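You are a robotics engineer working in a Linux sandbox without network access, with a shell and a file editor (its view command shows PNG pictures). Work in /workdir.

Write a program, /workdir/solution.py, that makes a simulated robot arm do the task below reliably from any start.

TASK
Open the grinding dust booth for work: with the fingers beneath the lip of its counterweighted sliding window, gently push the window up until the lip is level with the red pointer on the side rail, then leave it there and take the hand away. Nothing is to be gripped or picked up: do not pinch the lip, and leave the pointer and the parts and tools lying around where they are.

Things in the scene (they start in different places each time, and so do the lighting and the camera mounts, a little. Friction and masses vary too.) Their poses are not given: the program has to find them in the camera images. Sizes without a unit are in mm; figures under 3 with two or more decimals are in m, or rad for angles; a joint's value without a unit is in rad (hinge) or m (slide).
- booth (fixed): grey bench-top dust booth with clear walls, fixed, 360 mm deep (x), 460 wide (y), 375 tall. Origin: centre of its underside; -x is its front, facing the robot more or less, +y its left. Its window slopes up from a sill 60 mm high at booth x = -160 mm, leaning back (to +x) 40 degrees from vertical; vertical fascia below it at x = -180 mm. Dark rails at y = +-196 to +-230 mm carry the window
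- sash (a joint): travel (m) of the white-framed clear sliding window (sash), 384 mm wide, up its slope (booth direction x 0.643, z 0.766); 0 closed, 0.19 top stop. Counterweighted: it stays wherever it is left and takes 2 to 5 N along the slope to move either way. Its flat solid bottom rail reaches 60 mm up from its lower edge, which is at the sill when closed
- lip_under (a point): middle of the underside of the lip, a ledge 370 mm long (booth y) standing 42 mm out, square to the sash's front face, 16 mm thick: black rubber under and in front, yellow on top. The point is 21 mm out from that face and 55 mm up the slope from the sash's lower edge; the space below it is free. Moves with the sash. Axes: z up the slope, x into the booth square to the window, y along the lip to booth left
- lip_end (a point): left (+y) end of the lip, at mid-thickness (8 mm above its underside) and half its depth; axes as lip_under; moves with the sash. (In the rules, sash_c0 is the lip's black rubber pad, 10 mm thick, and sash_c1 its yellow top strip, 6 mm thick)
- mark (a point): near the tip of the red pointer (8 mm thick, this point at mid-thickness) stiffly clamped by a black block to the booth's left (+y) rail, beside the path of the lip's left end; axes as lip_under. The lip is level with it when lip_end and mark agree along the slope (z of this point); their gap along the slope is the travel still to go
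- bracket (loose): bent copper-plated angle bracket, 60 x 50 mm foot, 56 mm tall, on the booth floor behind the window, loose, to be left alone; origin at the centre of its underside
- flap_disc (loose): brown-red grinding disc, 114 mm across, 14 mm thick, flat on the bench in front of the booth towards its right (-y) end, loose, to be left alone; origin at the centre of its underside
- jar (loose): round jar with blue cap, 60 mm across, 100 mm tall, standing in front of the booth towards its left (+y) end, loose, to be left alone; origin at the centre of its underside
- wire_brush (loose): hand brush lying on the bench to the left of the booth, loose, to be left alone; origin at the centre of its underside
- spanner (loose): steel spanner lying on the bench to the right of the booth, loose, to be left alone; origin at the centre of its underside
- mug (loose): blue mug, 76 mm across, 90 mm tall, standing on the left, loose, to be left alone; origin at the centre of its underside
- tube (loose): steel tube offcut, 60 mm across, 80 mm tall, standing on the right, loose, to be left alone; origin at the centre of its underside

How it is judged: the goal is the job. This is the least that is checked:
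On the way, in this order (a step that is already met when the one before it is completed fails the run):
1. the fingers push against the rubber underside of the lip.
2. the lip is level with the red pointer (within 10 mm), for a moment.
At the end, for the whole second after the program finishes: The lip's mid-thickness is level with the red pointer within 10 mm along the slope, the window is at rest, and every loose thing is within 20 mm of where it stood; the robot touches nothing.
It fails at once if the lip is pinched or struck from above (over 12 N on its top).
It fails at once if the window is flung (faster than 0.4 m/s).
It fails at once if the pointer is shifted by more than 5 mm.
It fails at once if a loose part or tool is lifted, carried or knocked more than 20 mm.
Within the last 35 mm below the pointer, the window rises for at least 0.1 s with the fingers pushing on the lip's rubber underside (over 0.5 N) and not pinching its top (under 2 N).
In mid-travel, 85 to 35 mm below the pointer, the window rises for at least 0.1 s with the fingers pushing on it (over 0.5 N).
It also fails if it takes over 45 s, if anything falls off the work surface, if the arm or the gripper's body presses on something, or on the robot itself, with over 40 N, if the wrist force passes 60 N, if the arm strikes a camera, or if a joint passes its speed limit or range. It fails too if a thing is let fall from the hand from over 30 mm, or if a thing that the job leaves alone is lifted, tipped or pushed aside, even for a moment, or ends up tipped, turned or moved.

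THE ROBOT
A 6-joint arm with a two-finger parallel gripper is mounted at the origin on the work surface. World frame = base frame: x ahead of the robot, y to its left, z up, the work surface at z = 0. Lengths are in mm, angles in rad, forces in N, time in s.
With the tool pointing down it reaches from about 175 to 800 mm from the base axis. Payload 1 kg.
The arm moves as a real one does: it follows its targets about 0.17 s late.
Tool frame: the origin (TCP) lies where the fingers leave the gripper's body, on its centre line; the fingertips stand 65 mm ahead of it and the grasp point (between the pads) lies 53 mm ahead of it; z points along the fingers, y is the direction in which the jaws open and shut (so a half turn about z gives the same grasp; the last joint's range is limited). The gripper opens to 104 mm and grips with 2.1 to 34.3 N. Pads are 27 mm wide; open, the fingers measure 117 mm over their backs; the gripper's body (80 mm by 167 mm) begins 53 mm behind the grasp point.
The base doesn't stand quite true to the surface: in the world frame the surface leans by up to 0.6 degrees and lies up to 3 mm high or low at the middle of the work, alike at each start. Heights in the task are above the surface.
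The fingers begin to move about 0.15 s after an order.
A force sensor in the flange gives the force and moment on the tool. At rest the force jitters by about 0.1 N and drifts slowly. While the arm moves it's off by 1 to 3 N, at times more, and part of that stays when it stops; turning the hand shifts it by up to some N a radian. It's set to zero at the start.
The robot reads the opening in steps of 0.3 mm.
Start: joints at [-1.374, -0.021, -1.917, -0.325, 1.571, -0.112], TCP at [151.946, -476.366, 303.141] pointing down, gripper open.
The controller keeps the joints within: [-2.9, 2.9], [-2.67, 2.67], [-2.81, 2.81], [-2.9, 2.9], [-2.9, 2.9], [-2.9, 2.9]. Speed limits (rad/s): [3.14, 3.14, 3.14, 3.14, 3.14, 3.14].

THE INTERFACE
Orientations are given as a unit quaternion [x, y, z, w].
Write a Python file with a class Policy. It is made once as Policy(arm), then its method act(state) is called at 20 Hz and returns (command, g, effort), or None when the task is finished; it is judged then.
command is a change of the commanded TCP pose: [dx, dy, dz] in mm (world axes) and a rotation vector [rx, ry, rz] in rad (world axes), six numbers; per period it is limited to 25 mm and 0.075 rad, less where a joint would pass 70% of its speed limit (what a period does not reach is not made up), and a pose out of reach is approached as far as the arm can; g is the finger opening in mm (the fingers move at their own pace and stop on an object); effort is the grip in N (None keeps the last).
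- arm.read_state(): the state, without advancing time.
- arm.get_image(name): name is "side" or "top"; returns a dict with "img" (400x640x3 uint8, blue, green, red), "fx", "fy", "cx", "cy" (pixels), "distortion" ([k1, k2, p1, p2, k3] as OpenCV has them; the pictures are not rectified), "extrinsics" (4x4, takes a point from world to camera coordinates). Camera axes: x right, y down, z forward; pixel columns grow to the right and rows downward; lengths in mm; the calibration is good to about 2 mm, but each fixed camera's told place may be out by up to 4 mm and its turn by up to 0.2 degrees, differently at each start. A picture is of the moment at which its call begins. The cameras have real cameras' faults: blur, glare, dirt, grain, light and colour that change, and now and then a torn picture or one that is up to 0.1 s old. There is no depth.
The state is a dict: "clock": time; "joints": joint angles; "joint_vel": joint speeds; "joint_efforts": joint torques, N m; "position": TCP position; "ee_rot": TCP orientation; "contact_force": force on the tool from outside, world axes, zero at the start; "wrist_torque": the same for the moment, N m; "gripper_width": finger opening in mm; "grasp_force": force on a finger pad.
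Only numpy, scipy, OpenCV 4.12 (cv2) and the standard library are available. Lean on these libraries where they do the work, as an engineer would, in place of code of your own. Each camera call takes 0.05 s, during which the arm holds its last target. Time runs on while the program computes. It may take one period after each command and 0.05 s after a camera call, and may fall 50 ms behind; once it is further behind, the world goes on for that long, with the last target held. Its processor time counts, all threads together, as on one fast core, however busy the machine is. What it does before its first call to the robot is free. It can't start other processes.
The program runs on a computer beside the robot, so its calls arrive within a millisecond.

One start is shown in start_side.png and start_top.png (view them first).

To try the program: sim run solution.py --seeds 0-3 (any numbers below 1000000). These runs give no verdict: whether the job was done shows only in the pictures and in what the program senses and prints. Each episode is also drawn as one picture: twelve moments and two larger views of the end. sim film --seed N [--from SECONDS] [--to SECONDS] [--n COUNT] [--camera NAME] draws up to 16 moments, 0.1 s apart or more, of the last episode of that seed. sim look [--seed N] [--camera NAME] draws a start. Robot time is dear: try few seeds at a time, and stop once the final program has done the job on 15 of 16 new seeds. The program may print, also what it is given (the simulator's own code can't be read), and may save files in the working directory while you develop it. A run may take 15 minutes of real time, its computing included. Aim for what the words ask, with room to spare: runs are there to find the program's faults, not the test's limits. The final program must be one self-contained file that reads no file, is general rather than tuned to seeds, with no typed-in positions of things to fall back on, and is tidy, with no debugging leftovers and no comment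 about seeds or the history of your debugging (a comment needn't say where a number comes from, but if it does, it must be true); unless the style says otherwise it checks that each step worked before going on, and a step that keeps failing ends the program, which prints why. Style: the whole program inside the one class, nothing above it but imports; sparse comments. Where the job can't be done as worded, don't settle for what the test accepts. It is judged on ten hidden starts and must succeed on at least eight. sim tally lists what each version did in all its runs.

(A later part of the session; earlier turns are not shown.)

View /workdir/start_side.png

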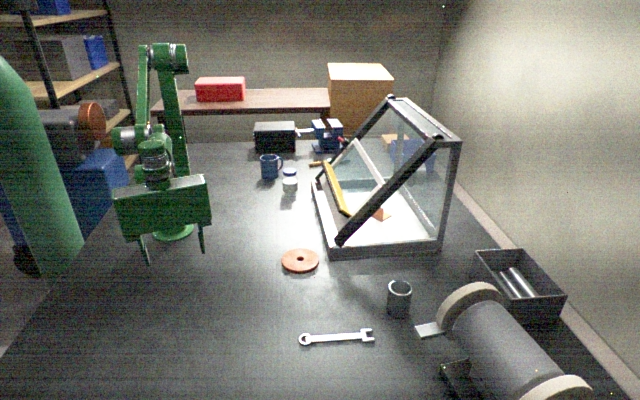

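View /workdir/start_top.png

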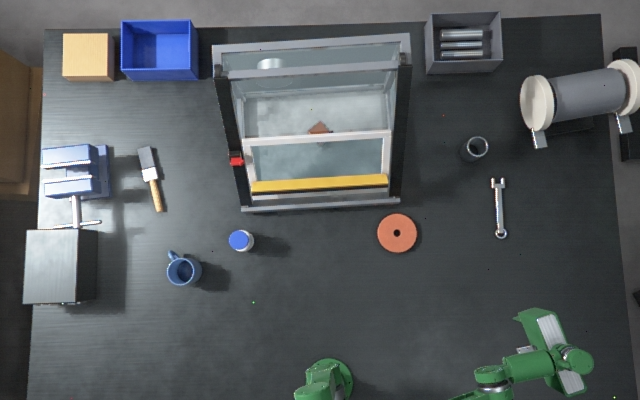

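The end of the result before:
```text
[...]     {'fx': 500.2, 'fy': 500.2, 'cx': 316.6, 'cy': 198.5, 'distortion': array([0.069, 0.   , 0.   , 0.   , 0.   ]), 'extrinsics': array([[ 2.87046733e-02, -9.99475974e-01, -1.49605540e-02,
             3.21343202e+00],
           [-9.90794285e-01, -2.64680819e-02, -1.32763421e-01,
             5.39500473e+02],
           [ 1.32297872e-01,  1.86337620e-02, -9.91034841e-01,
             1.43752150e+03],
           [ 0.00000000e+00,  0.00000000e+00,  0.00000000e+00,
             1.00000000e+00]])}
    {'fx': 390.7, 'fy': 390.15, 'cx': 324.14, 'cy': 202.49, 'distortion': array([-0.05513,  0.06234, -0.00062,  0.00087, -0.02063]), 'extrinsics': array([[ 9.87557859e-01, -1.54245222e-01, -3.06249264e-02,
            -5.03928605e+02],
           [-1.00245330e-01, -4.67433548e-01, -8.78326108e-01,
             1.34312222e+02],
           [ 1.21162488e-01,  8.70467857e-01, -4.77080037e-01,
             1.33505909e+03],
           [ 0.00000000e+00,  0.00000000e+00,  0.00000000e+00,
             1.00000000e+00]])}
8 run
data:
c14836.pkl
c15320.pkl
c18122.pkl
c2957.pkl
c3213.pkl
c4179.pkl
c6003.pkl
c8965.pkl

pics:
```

```bash
cd /workdir; i=0; for k in 2957 18122 14836 8965 6003 4179 15320 3213; do mv data/c$k.pkl data/s$i.pkl; i=$((i+1)); done
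cat > v.py <<'E'
import pickle,cv2,numpy as np
T=[];S=[]
for i in range(8):
    d=pickle.load(open(f'data/s{i}.pkl','rb'))
    t=np.median([x['img'] for x in d['top']],0).astype('u1');s=np.median([x['img'] for x in d['side']],0).astype('u1')
    T.append(cv2.resize(t[10:280,170:470],None,fx=1.6,fy=1.6,interpolation=cv2.INTER_CUBIC));S.append(cv2.resize(s[70:290,250:490],None,fx=2,fy=2,interpolation=cv2.INTER_CUBIC))
    if i==0:
        cv2.imwrite('t0.png',cv2.resize(t[110:230,210:420],None,fx=7,fy=7,interpolation=cv2.INTER_CUBIC));cv2.imwrite('s0.png',cv2.resize(s[85:270,290:470],None,fx=6,fy=6,interpolation=cv2.INTER_CUBIC))
for n,L in (('T',T),('S',S)): cv2.imwrite(n+'.png',np.vstack([np.hstack(L[:4]),np.hstack(L[4:])]))
E
python3 v.py
```

View /workdir/T.png

View /workdir/S.png

View /workdir/t0.png

View /workdir/s0.png

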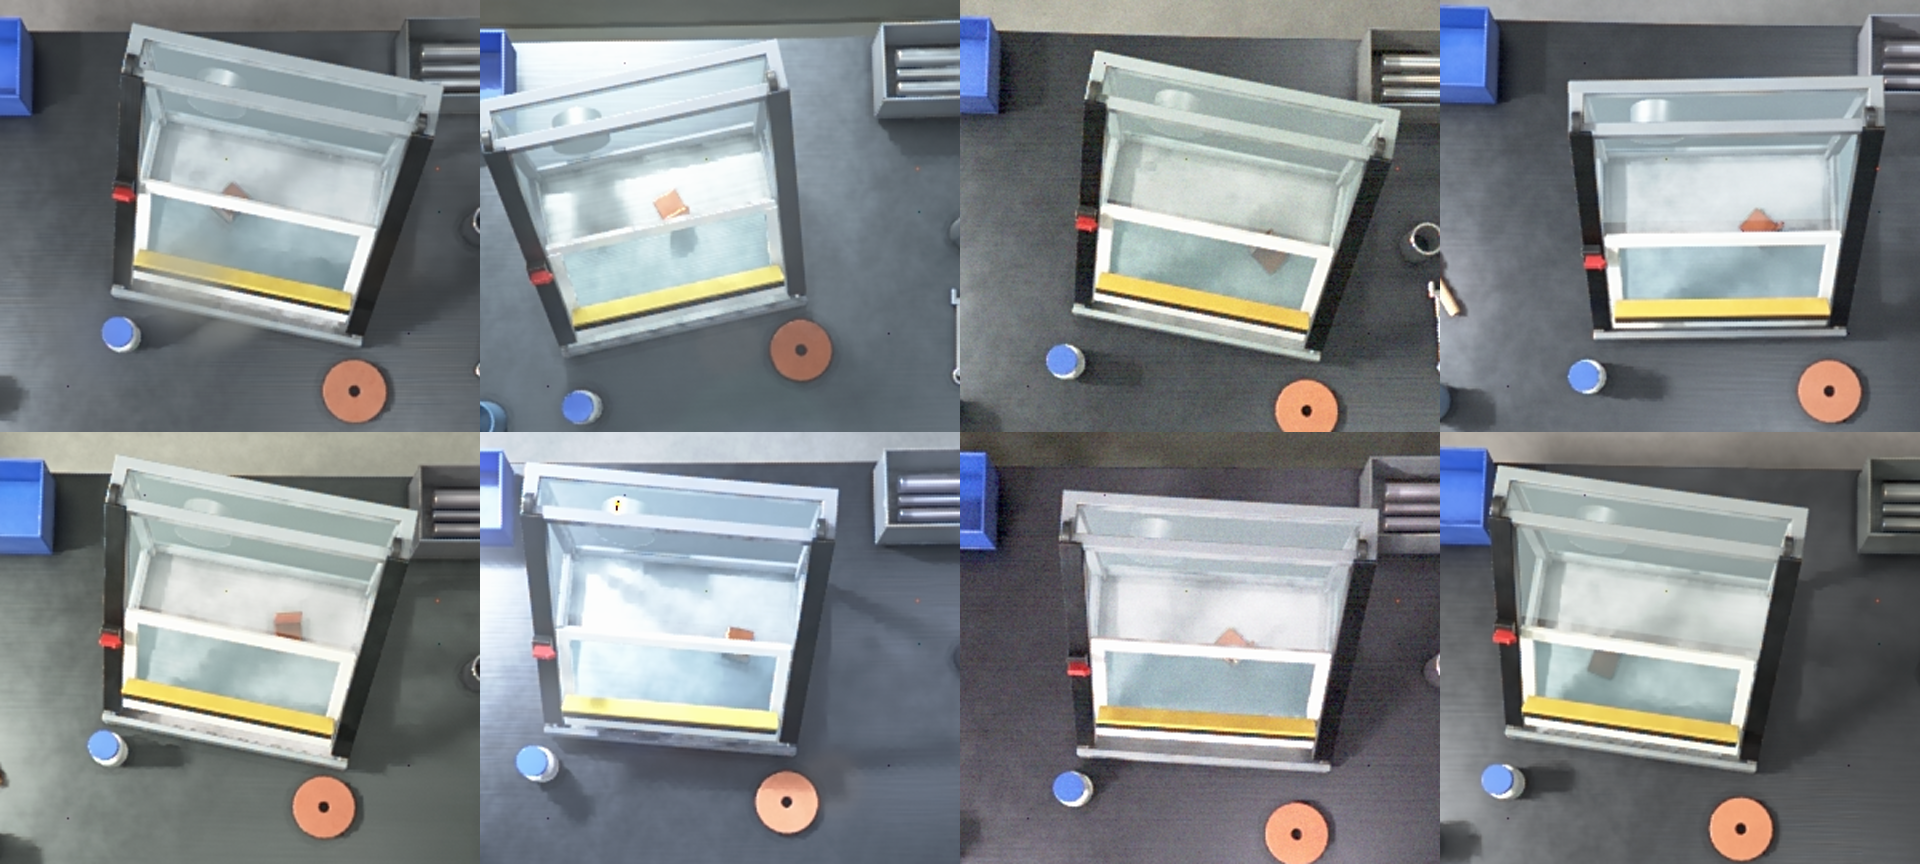

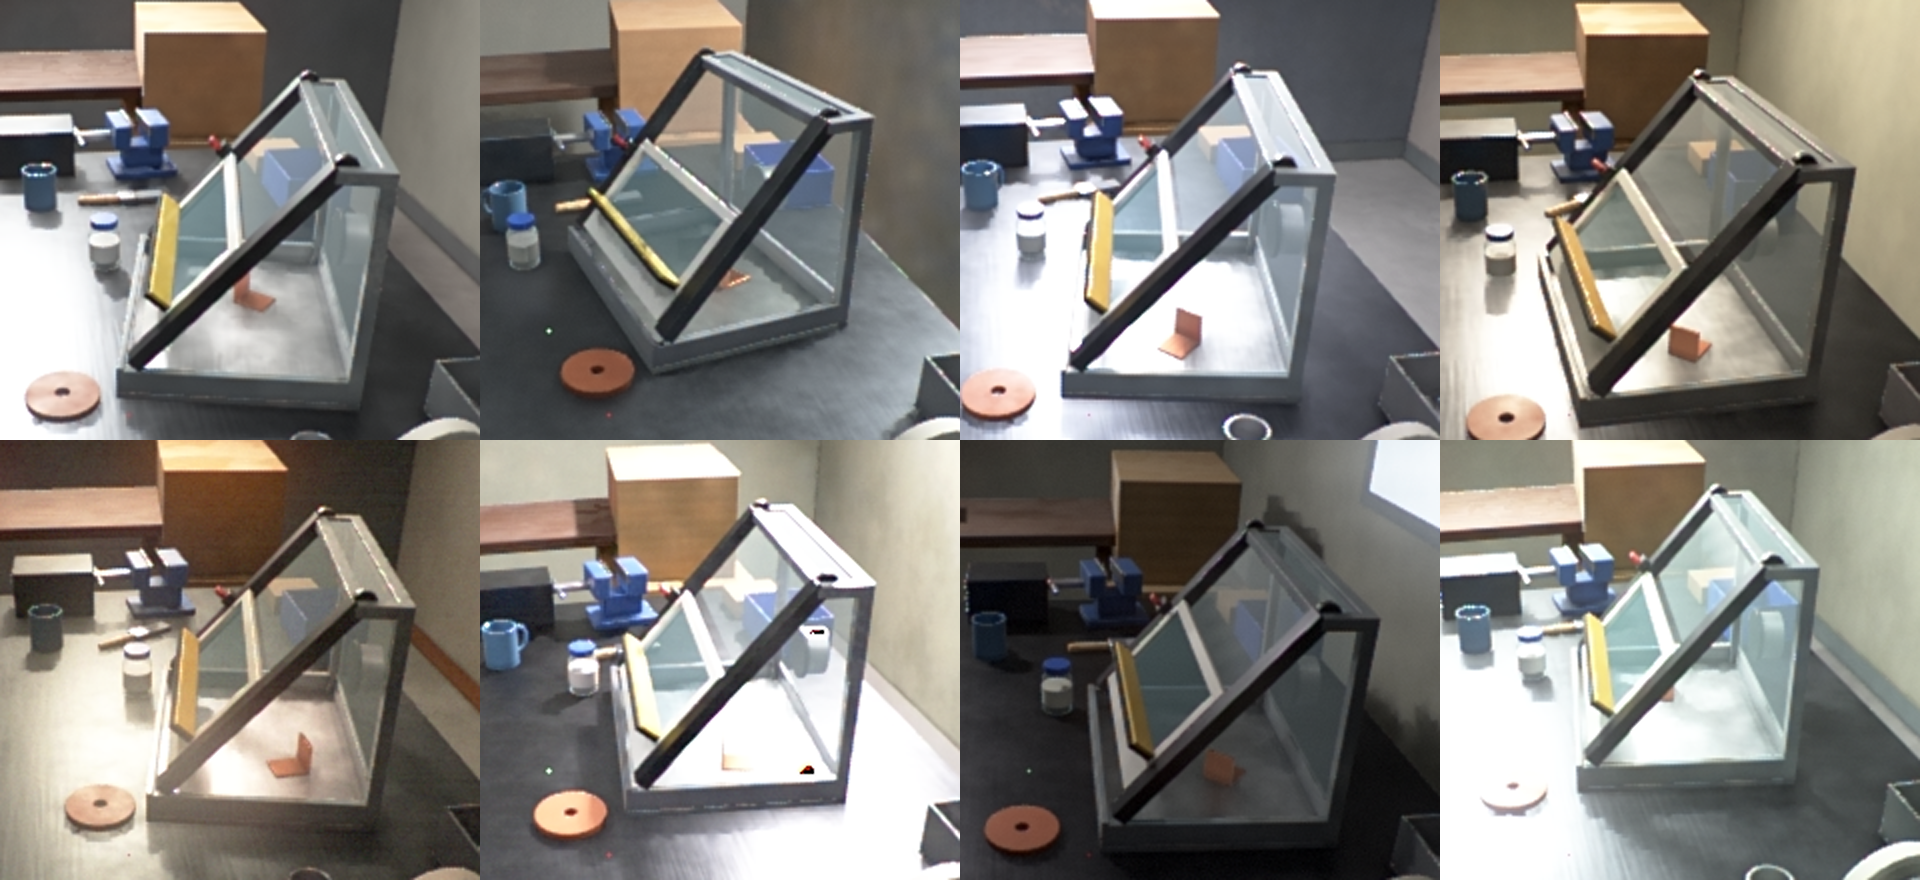

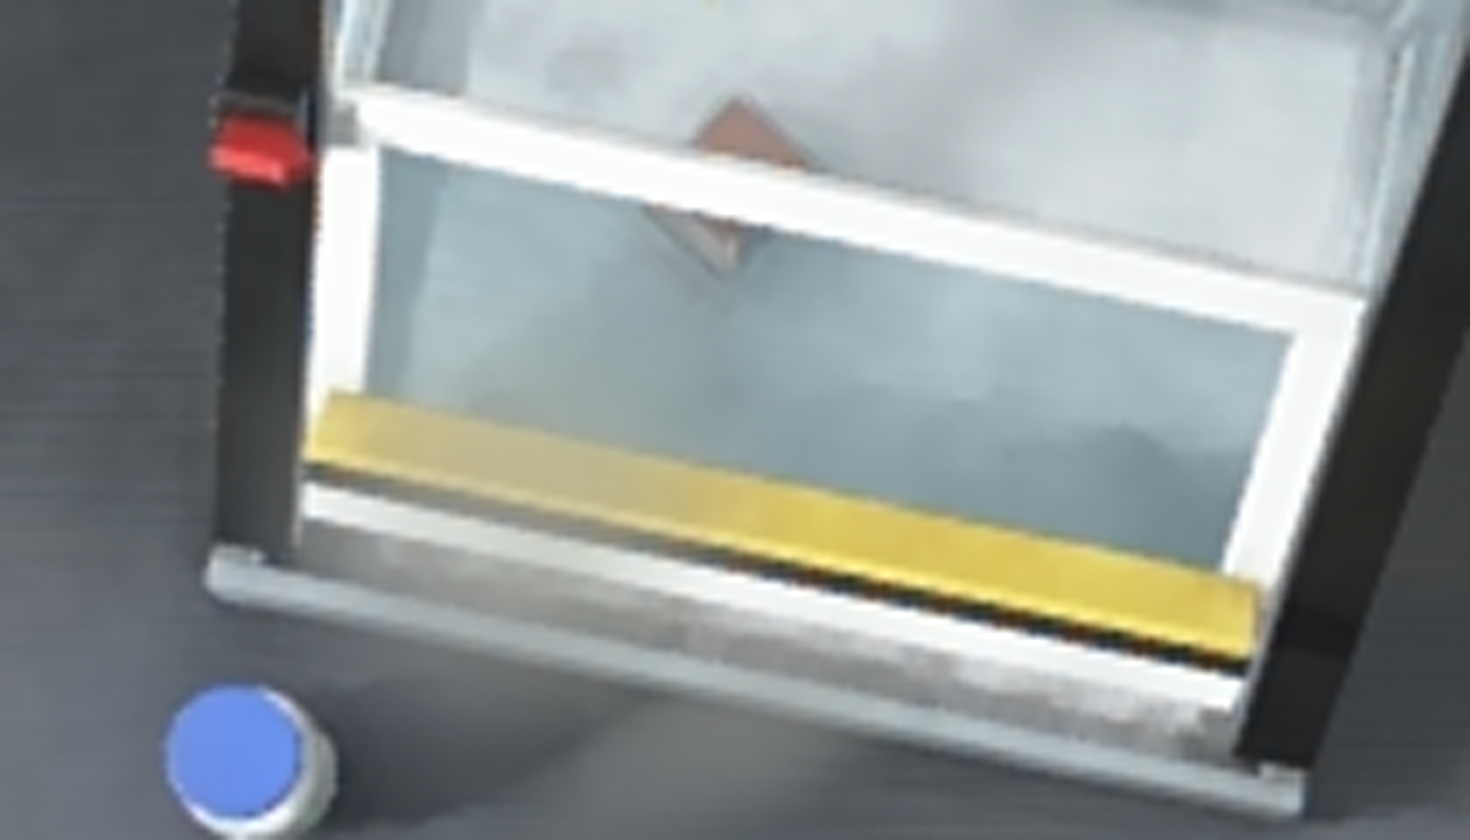

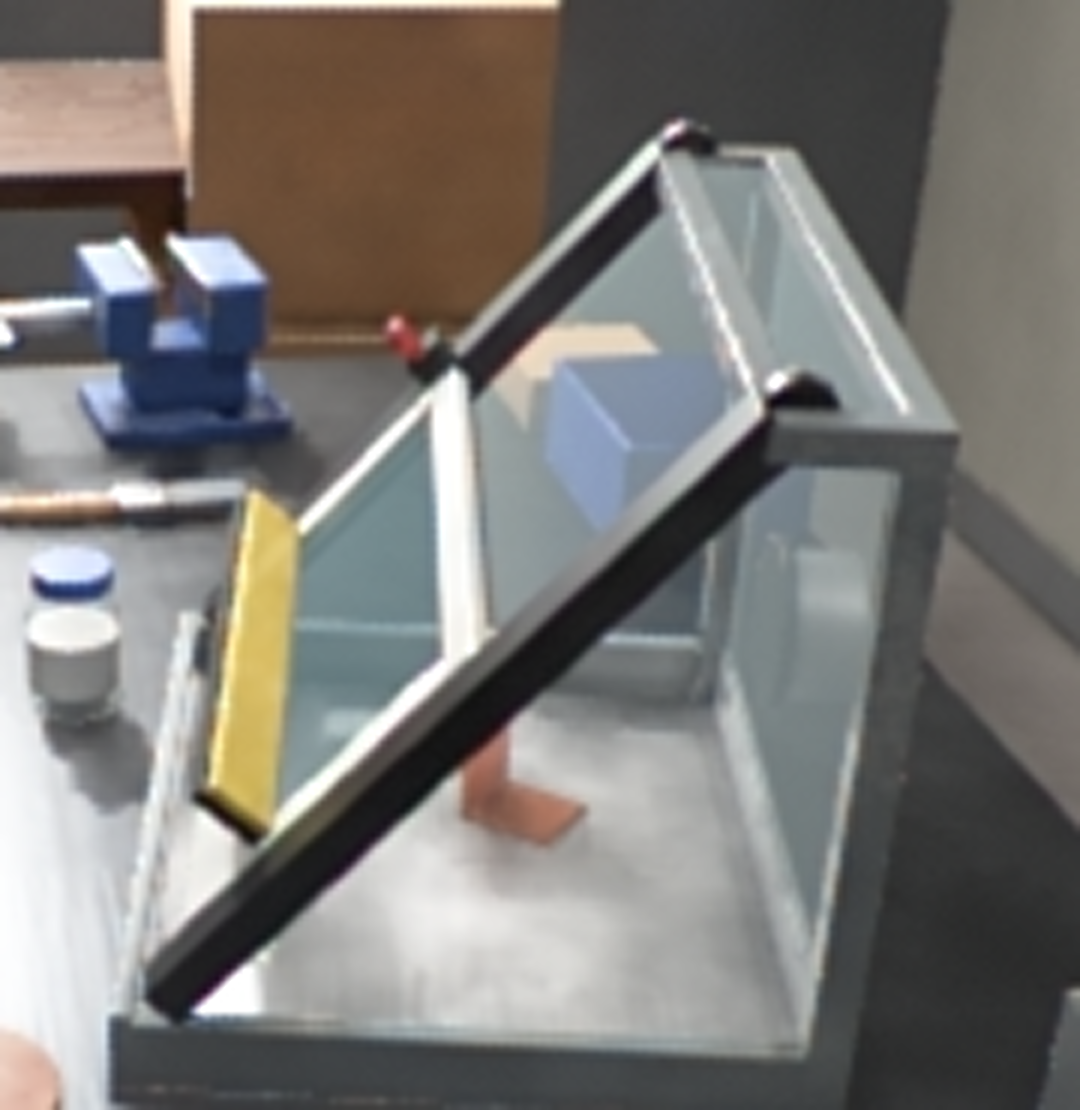

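```bash
cd /workdir; cat > solution.py <<'E'
import itertools

import cv2
import numpy as np
from scipy.ndimage import map_coordinates
from scipy.optimize import least_squares
from scipy.spatial.transform import Rotation


class Policy:
    """Pushes the booth's window up by its lip until the lip is level with the pointer.

    A lip pose is [x, y, z, yaw] of the centre of the lip's yellow strip.
    Lip axes: x into the booth, y to its left, z up the slope.
    """

    PERIOD = 0.05
    LEAN = np.radians(40)
    STRIP = np.array([42.0, 370.0, 6.0])
    STRIP_HEIGHTS = np.arange(105.0, 275.0, 3.0)  # covers the window's whole travel
    LIP_MIDDLE = -5.0  # along the slope from the strip's centre
    LIP_UNDERSIDE = -13.0
    POINTER_X = 0.0  # centre of the red plate in lip axes
    POINTER_Y = 210.0

    FINGER_LENGTH = 65.0
    FINGER_HALF_WIDTH = 13.5
    OPENING = 40.0
    FACE_CLEARANCE = 14.0
    LIP_CLEARANCE = 15.0
    STAND_OFF = 80.0
    FORCE_LIMIT = 18.0
    LEVEL_AIM = 1.5
    LEVEL_LIMIT = 5.0
    TRIES = 3

    def __init__(self, arm):
        self.arm = arm
        self.state = None
        self.position = None
        self.rotation = None
        self.steps = self.job()

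    def act(self, state):
        self.state = state
        try:
            return next(self.steps), self.OPENING, None
        except StopIteration:
            return None
        except RuntimeError as error:
            print(f"Stopped: {error}")
            return None

    # JOB

    # Geometry

    def axes(self, lip):
        return Rotation.from_euler("yz", [self.LEAN, lip[3]]).as_matrix()

    def corners(self, lip):
        signs = np.array(list(itertools.product((-0.5, 0.5), repeat=3)))
        return lip[:3] + (signs * self.STRIP) @ self.axes(lip).T

    def slid(self, lip, travel):
        return lip + np.append(self.axes(lip)[:, 2] * travel, 0.0)

    @staticmethod
    def project(view, points):
        pixels, _ = cv2.projectPoints(np.reshape(points, (-1, 3)), view["rvec"], view["t"],
                                      view["K"], view["distortion"])
        return pixels[:, 0]

    @staticmethod
    def on_plane(view, pixels, point, normal):
        flat = cv2.undistortPoints(np.array(pixels, float).reshape(-1, 1, 2), view["K"], view["distortion"])
        rays = cv2.convertPointsToHomogeneous(flat)[:, 0] @ view["R"]
        return view["eye"] + rays * (np.dot(point - view["eye"], normal) / (rays @ normal))[:, None]

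    @staticmethod
    def sample(image, pixels):
        return map_coordinates(image, [pixels[..., 1], pixels[..., 0]], order=1, mode="nearest")

    # Vision

    def look(self, name, frames=5):
        """Yellowness and redness maps; the median over frames removes grain and torn pictures."""
        shots = [self.arm.get_image(name) for _ in range(frames)]
        image = np.median([shot["img"] for shot in shots], axis=0).astype(np.float32)
        coarse = cv2.resize(image, None, fx=0.125, fy=0.125, interpolation=cv2.INTER_AREA).reshape(-1, 3) + 1
        image /= np.median(coarse / coarse.mean(axis=1, keepdims=True), axis=0)
        blue, green, red = cv2.split(cv2.GaussianBlur(image, (0, 0), 0.6))
        shot = shots[0]
        extrinsics = np.array(shot["extrinsics"], float)
        R, t = extrinsics[:3, :3], extrinsics[:3, 3]
        return {
            "yellow": np.minimum(red, green) - blue,
            "red": red - np.maximum(green, blue),
            "K": np.array([[shot["fx"], 0, shot["cx"]], [0, shot["fy"], shot["cy"]], [0, 0, 1]]),
            "distortion": np.array(shot["distortion"], float),
            "R": R, "rvec": cv2.Rodrigues(R)[0], "t": t, "eye": -R.T @ t,
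        }

    def find_bar(self, top):
        """End pixels of the best lip-sized yellow bar in the top view."""
        scale = top["K"][0, 0] / (top["eye"][2] - self.STRIP_HEIGHTS[0])
        length, flank = int(self.STRIP[1] * scale) | 1, int(0.8 * self.STRIP[0] * scale)
        yellow = np.sqrt(np.clip(top["yellow"], 5, 80))
        rows, columns = yellow.shape
        found = []
        for angle in np.arange(-40.0, 41.0, 2.0):
            warp = cv2.getRotationMatrix2D((columns / 2, rows / 2), angle, 1)
            turned = cv2.blur(cv2.warpAffine(yellow, warp, (columns, rows)), (5, 9))
            ridge = turned - np.maximum(np.roll(turned, flank, 0), np.roll(turned, -flank, 0))
            _, score, _, (u, v) = cv2.minMaxLoc(cv2.blur(ridge, (length, 1)))
            ends = np.array([[u - length / 2, v, 1], [u + length / 2, v, 1]])
            found.append((score, ends @ cv2.invertAffineTransform(warp).T))
        return max(found, key=lambda entry: entry[0])[1]

    def outline(self, view, lip):
        """Points round the strip's silhouette: corner weights, pixels and outward normals."""
        corners = self.corners(lip)
        pixels = self.project(view, corners)
        hull = cv2.convexHull(pixels.astype(np.float32), returnPoints=False)[:, 0]
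        weights, normals = [], []
        for a, b in zip(hull, np.roll(hull, -1)):
            side = pixels[b] - pixels[a]
            length = np.linalg.norm(side)
            count = min(int(length), 40) if length > 3 else 0
            for share in np.linspace(0, 1, count + 2)[1:-1]:
                weights.append(np.eye(8)[a] * (1 - share) + np.eye(8)[b] * share)
                normals.append([side[1] / length, -side[0] / length])
        weights = np.array(weights)
        return weights, self.project(view, weights @ corners), np.array(normals)

    def contrast(self, view, lip):
        _, pixels, normals = self.outline(view, lip)
        inside, outside = (self.sample(view["yellow"], pixels + step * normals) for step in (-1.5, 2.0))
        return np.sqrt(np.clip(inside - np.maximum(outside, 0), 0, None)).mean()

    def edges(self, view, lip):
        """The places near the silhouette where the yellow falls off most steeply."""
        weights, pixels, normals = self.outline(view, lip)
        steps = np.linspace(-4, 4, 41)
        probes = pixels[:, None] + steps[:, None] * normals[:, None]
        inside = self.sample(view["yellow"], probes - normals[:, None])
        fall = inside - self.sample(view["yellow"], probes + normals[:, None])
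        fall[inside < 10] = 0
        peak = fall.max(axis=1)
        seen = peak > max(6.0, 0.25 * np.percentile(peak, 90))
        crest = np.clip(fall[seen] - 0.7 * peak[seen, None], 0, None)
        shift = crest @ steps / crest.sum(axis=1)
        return weights[seen], pixels[seen] + shift[:, None] * normals[seen], normals[seen], len(seen)

    def fit(self, views, pose_of, values):
        """Fits pose_of(values) to the strip's edges; also gives the share of each outline that matches."""
        count = len(values)
        values = np.append(values, np.zeros(len(views)))  # plus a blur margin for each view

        def misses(trial, found):
            corners = self.corners(pose_of(trial[:count]))
            return [np.sum((self.project(view, weights @ corners) - pixels) * normals, axis=1) + margin
                    for view, (weights, pixels, normals, _), margin in zip(views, found, trial[count:])]

        for _ in range(4):
            found = [self.edges(view, pose_of(values[:count])) for view in views]
            if min(len(edge[0]) for edge in found) < 10:
                raise RuntimeError("the lip's yellow strip is not visible")
            values = least_squares(lambda trial: np.concatenate([*misses(trial, found), trial[count:]]),
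                                   values, loss="soft_l1", f_scale=0.3, x_scale="jac", max_nfev=20).x
        shares = [np.sum(np.abs(miss) < 1) / edge[3] for miss, edge in zip(misses(values, found), found)]
        return values[:count], shares

    def find_lip(self, top, side):
        ends = self.find_bar(top)
        vertical = np.array([0.0, 0.0, 1.0])
        guesses = []
        for height in self.STRIP_HEIGHTS:
            right, left = sorted(self.on_plane(top, ends, height * vertical, vertical), key=lambda end: end[1])
            guesses.append(np.append((left + right) / 2, np.arctan2(right[0] - left[0], left[1] - right[1])))
        guess = max(guesses, key=lambda lip: self.contrast(side, lip))
        lip, shares = self.fit([top, side], np.asarray, guess)
        if min(shares) < 0.4:
            raise RuntimeError("the two cameras do not agree on where the lip is")
        return lip

    def find_pointer(self, top, lip):
        """The travel that brings the lip level with the pointer."""
        axes = self.axes(lip)
        y, z = np.meshgrid(self.POINTER_Y + np.arange(-35.0, 36.0), np.arange(-30.0, 215.0))
        local = np.stack([np.full_like(y, self.POINTER_X), y, z], axis=-1)
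        red = self.sample(top["red"], self.project(top, lip[:3] + local @ axes.T)).reshape(y.shape)
        red -= np.median(red)
        _, peak, _, (column, row) = cv2.minMaxLoc(cv2.blur(red, (15, 15)))
        _, labels = cv2.connectedComponents((red > peak / 2).astype(np.uint8))
        blob = labels == labels[row, column]
        if peak < 15 or not 350 < blob.sum() < 1500:
            raise RuntimeError("the red pointer was not found on the left rail")
        return z[blob].mean() - self.LIP_MIDDLE
E
cat > off.py <<'E'
import pickle,cv2,numpy as np,time,sys,glob
from solution import Policy
from scipy.optimize import least_squares
np.set_printoptions(precision=2,suppress=True,linewidth=200)
class A:
    def __init__(s,d): s.d=d;s.i=0
    def get_image(s,n): s.i+=1; return s.d[n][s.i%5]
Policy.job=lambda s:None
T=[]
for f in sorted(glob.glob(sys.argv[1])):
    d=pickle.load(open(f,'rb'));p=Policy(A(d));t0=time.process_time()
    top,side=p.look('top'),p.look('side')
    lip=p.find_lip(top,side);g=p.find_pointer(top,lip);t=time.process_time()-t0
    sh=p.fit([top,side],np.asarray,lip)[1]
    ax=p.axes(lip);P=lip[:3]+ax@[p.POINTER_X,p.POINTER_Y,g-5];cs=[];row=[]
    for v,n in((top,'top'),(side,'side')):
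        c=p.project(v,P)[0];u,w=c.round().astype(int);r=v['red'][w-9:w+10,u-11:u+12].copy()
        im=np.median([x['img'] for x in d[n]],0).astype('u1')
        if n=='side': r-=np.clip(v['yellow'][w-9:w+10,u-11:u+12],0,None)*1.5
        m=np.clip(r-r.max()*.35,0,r.max()*.3);yy,xx=np.mgrid[w-9:w+10,u-11:u+12];cs.append(np.array([(m*xx).sum(),(m*yy).sum()])/m.sum())
        k=4;b=cv2.resize(im,None,fx=k,fy=k,interpolation=cv2.INTER_CUBIC)
        for q in list(p.outline(v,lip)[1])+[c]: cv2.circle(b,tuple(((q+.5)*k-.5).round().astype(int).tolist()),1,(255,255,0) if q is c else (255,0,255),-1)
        o=(p.project(v,lip[:3])[0]*k).astype(int);W=400 if n=='top' else 130
        row.append(b[o[1]-290:o[1]+130,o[0]-W:o[0]+min(W,320)])
    X=least_squares(lambda x:np.r_[p.project(top,lip[:3]+ax@x)[0]-cs[0],p.project(side,lip[:3]+ax@x)[0]-cs[1]],[0,210,g])
    print(f,lip,np.array(sh),'gap %.1f t %.2f'%(g,t),'ptr',X.x,X.fun)
    T.append(np.hstack(row))
for j in range(0,len(T)-7,8): cv2.imwrite(f'O{j//8}.png',np.vstack([np.hstack(T[j+i:j+i+2]) for i in range(0,8,2)]))
E
python3 off.py 'data/s*.pkl'
```

View /workdir/O0.png

```text
data/s0.pkl [566.69 -20.17 153.51  -0.22] [1.   0.88] gap 127.8 t 0.24 ptr [ -7.83 209.91 127.49] [-0.06  0.42  0.61 -0.12]
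data/s1.pkl [541.97  71.   139.79   0.19] [1.  0.9] gap 104.8 t 0.24 ptr [ -7.9  208.25 106.94] [ 0.01 -0.24 -0.35  0.07]
data/s2.pkl [534.23 -19.01 149.23  -0.18] [1.   0.76] gap 119.9 t 0.25 ptr [ -7.71 210.6  120.3 ] [-0.04  0.26  0.36 -0.07]
data/s3.pkl [505.44 -61.46 131.37   0.03] [1.   0.78] gap 112.3 t 0.24 ptr [ -8.93 210.14 115.4 ] [ 0.01 -0.04 -0.05  0.01]
data/s4.pkl [581.11  23.26 147.01  -0.19] [1.   0.82] gap 93.7 t 0.23 ptr [-11.95 207.59  98.09] [ 0.   -0.02 -0.02  0.  ]
data/s5.pkl [560.04  73.83 134.7   -0.09] [1.   0.62] gap 113.7 t 0.23 ptr [ -6.06 208.48 112.22] [-0.05  0.38  0.57 -0.12]
data/s6.pkl [556.11 -28.19 158.75  -0.05] [1. 1.] gap 98.1 t 0.24 ptr [ -9.82 209.19 102.1 ] [ 0.03 -0.25 -0.36  0.05]
data/s7.pkl [550.3   92.36 139.07  -0.12] [1.   0.72] gap 139.7 t 0.22 ptr [-13.54 208.6  144.36] [-0.04  0.27  0.42 -0.1 ]
```

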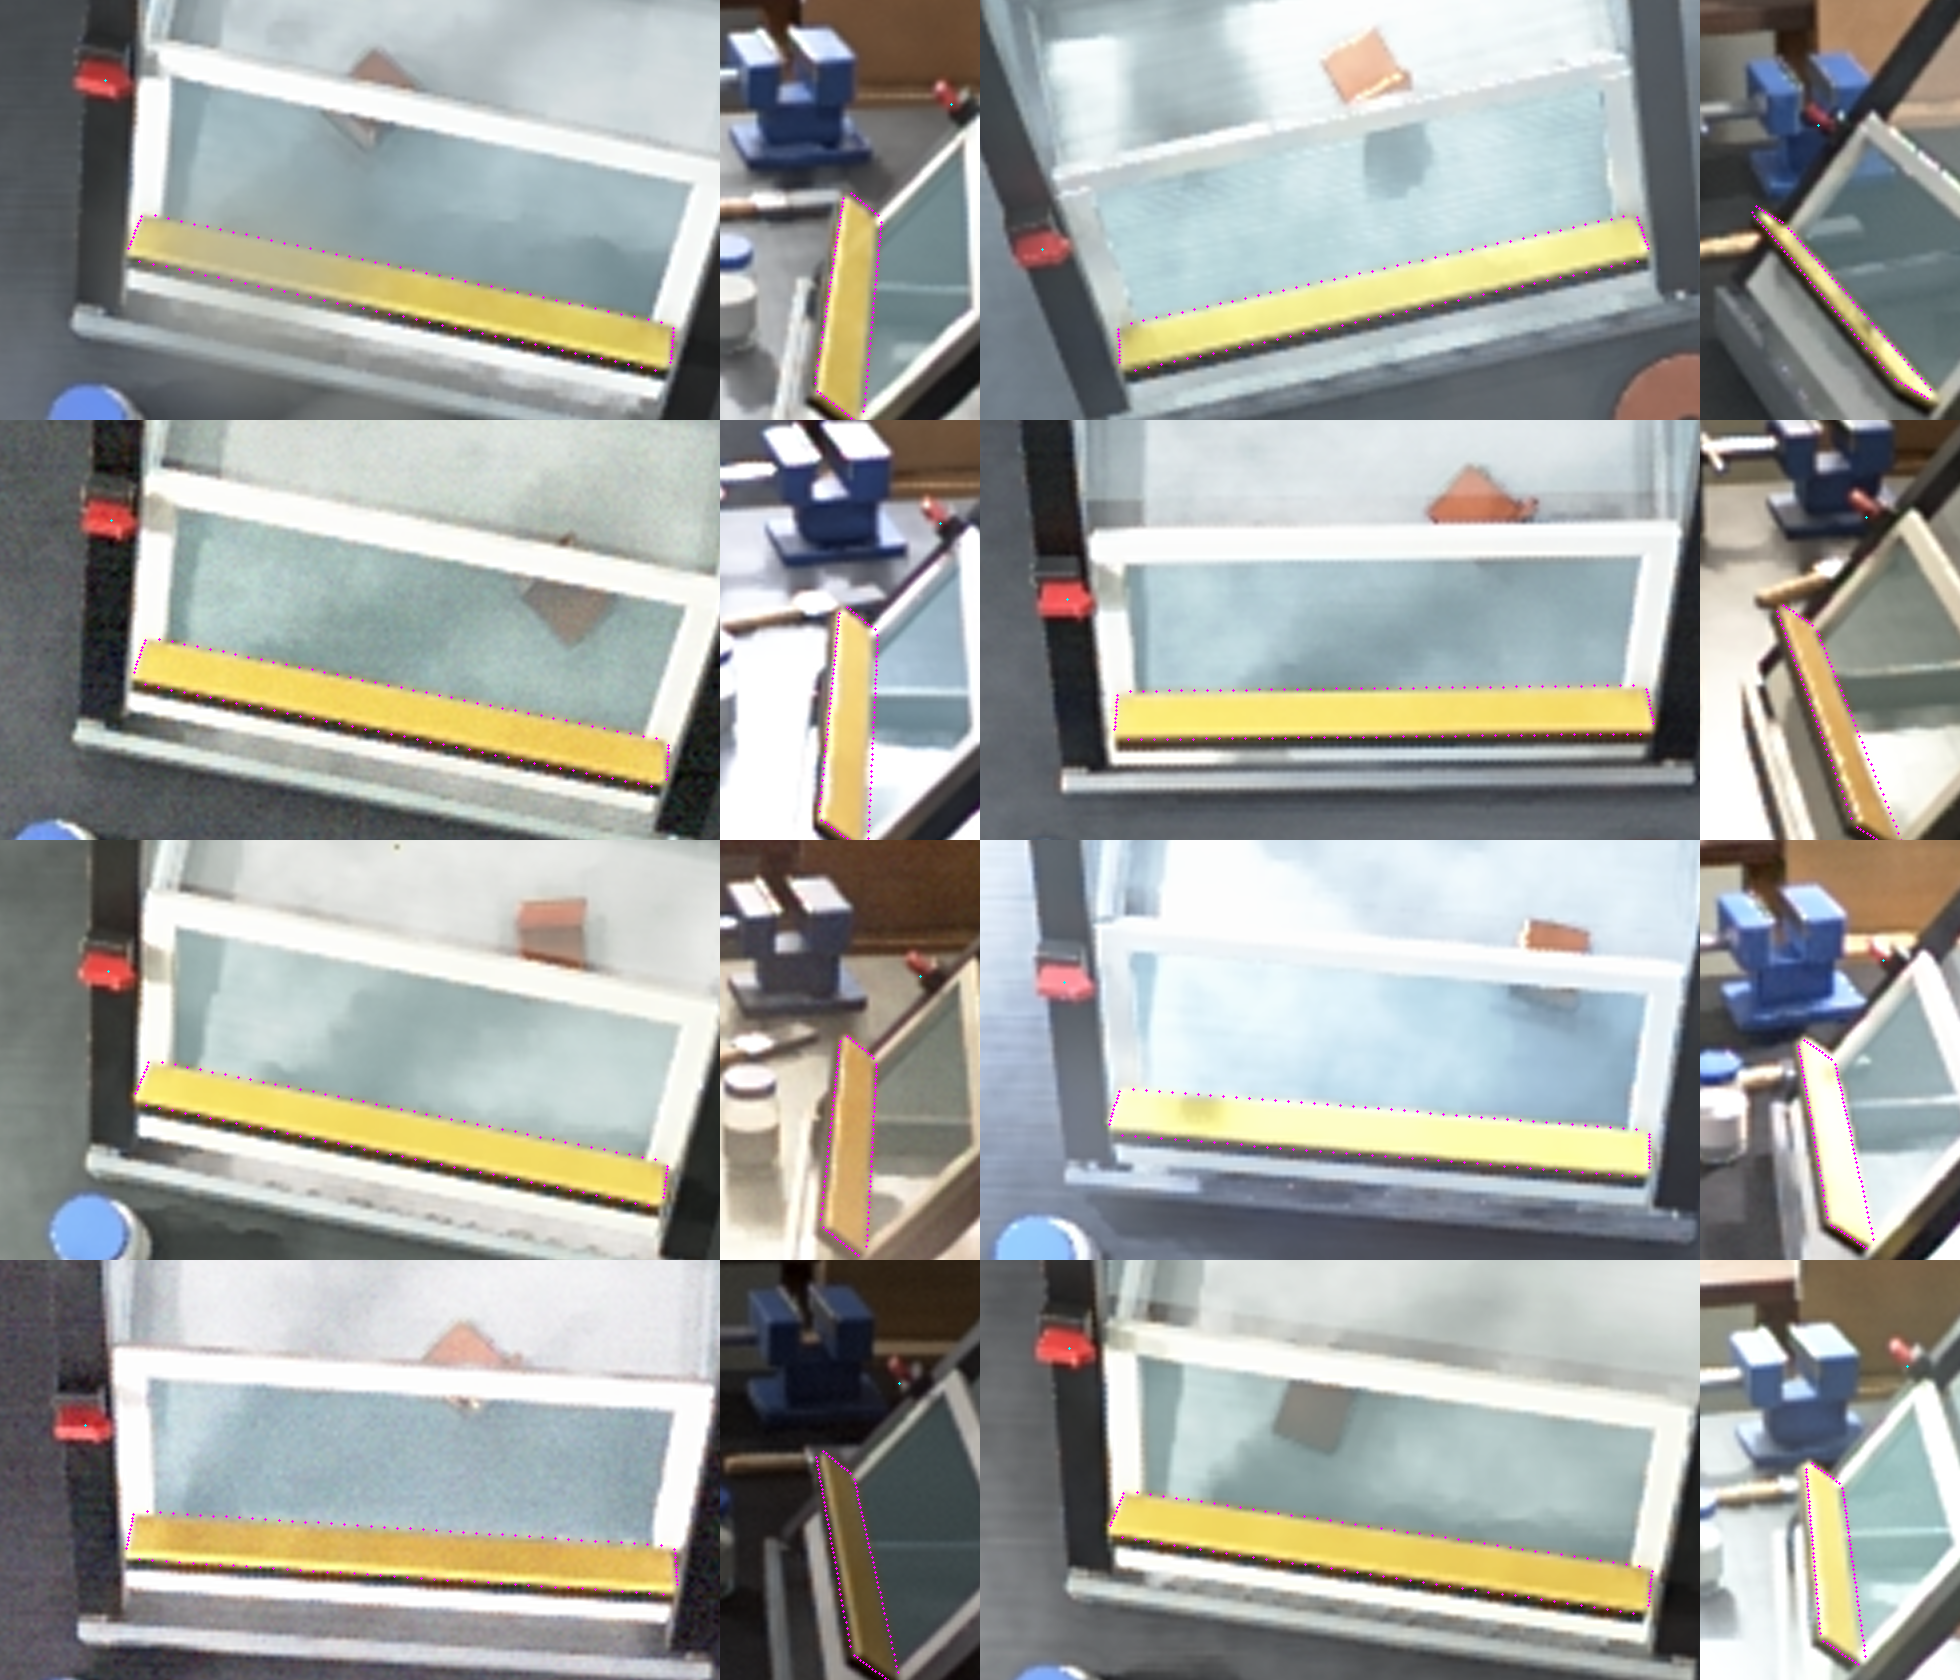

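```bash
cd /workdir; cat > off2.py <<'E'
exec(open('off.py').read().split('T=[]')[0])
T=[]
for f in sorted(glob.glob(sys.argv[1])):
    d=pickle.load(open(f,'rb'));p=Policy(A(d))
    top,side=p.look('top'),p.look('side')
    lip=p.find_lip(top,side)
    l2,_=p.fit([top],np.asarray,lip); l3,sh=p.fit([side],np.asarray,lip)
    ax=p.axes(lip)
    # per-view registered pose (shift in image plane only)
    L=[]
    for v in(top,side):
        po=lambda x:lip+np.r_[x[:2]@v['R'][:2],0]
        x,s=p.fit([v],po,np.zeros(2));L.append((po(x),x,s))
    print(f,'top only',(l2-lip)[:3]@ax,(l2-lip)[2:]*[1,57.3],'side only',(l3-lip)*[1,1,1,57.3],L[0][1],L[1][1],np.array(L[1][2]))
    p.POINTER_X=-9;g=p.find_pointer(top,L[0][0])-5;row=[]
    for v,n,(l,_,_) in zip((top,side),('top','side'),L):
        im=np.mean([x['img'] for x in d[n]],0).astype('u1')
        c=p.project(v,l[:3]+ax@[-9,211,g])[0].round().astype(int);k=14
        b=cv2.resize(im[c[1]-14:c[1]+14,c[0]-16:c[0]+16],None,fx=k,fy=k,interpolation=cv2.INTER_CUBIC)
        for z in(-4,4):
            q=p.project(v,l[:3]+np.array([[-21,228,g+z],[-21,200,g+z],[-9,190,g+z],[3,200,g+z],[3,228,g+z]])@ax.T)
            cv2.polylines(b,[((q-c+[16,14]+.5)*k).astype(np.int32)],True,(0,255,0))
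        row.append(b)
    T.append(np.hstack(row))
cv2.imwrite('P.png',np.vstack([np.hstack(T[i:i+2]) for i in range(0,8,2)]))
E
python3 off2.py 'data/s*.pkl'
```

View /workdir/P.png

```text
data/s0.pkl top only [-4.79  0.59  5.28] [7.12 0.07] side only [ -4.65 -18.52   5.21   0.08] [-0.3  -0.91] [-1.56  4.1 ] [0.99]
data/s1.pkl top only [-8.64  0.19  7.56] [11.34  0.09] side only [-11.46 -96.99  43.94   0.01] [-0.25  0.08] [6.69 7.32] [0.99]
data/s2.pkl top only [-2.41  0.5   3.01] [3.85 0.11] side only [ -9.11 -48.7   25.55   0.13] [-0.25 -0.67] [-1.96  3.06] [0.86]
data/s3.pkl top only [-11.     1.36  10.69] [15.26  0.04] side only [ -4.13 -31.54  16.81   0.17] [-0.52  0.05] [0.79 1.1 ] [0.79]
data/s4.pkl top only [-4.16 -0.56  2.99] [ 4.96 -0.02] side only [ 0.3  -6.09  3.28  0.03] [0.15 0.47] [ 1.27 -0.19] [0.85]
data/s5.pkl top only [-10.68  -0.47   9.99] [14.52 -0.05] side only [  1.01  20.02 -12.22   0.2 ] [-0.31 -0.42] [-2.17  0.41] [0.67]
data/s6.pkl top only [ 1.57  0.13 -2.32] [-2.79  0.09] side only [ 2.39  2.45 -3.55 -0.14] [-0.18  0.63] [1.84 1.96] [0.97]
data/s7.pkl top only [-5.2  -0.12  5.12] [7.26 0.11] side only [ -8.44 -40.91  22.37   0.06] [-0.13 -0.38] [-1.98 -1.31] [0.78]
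```

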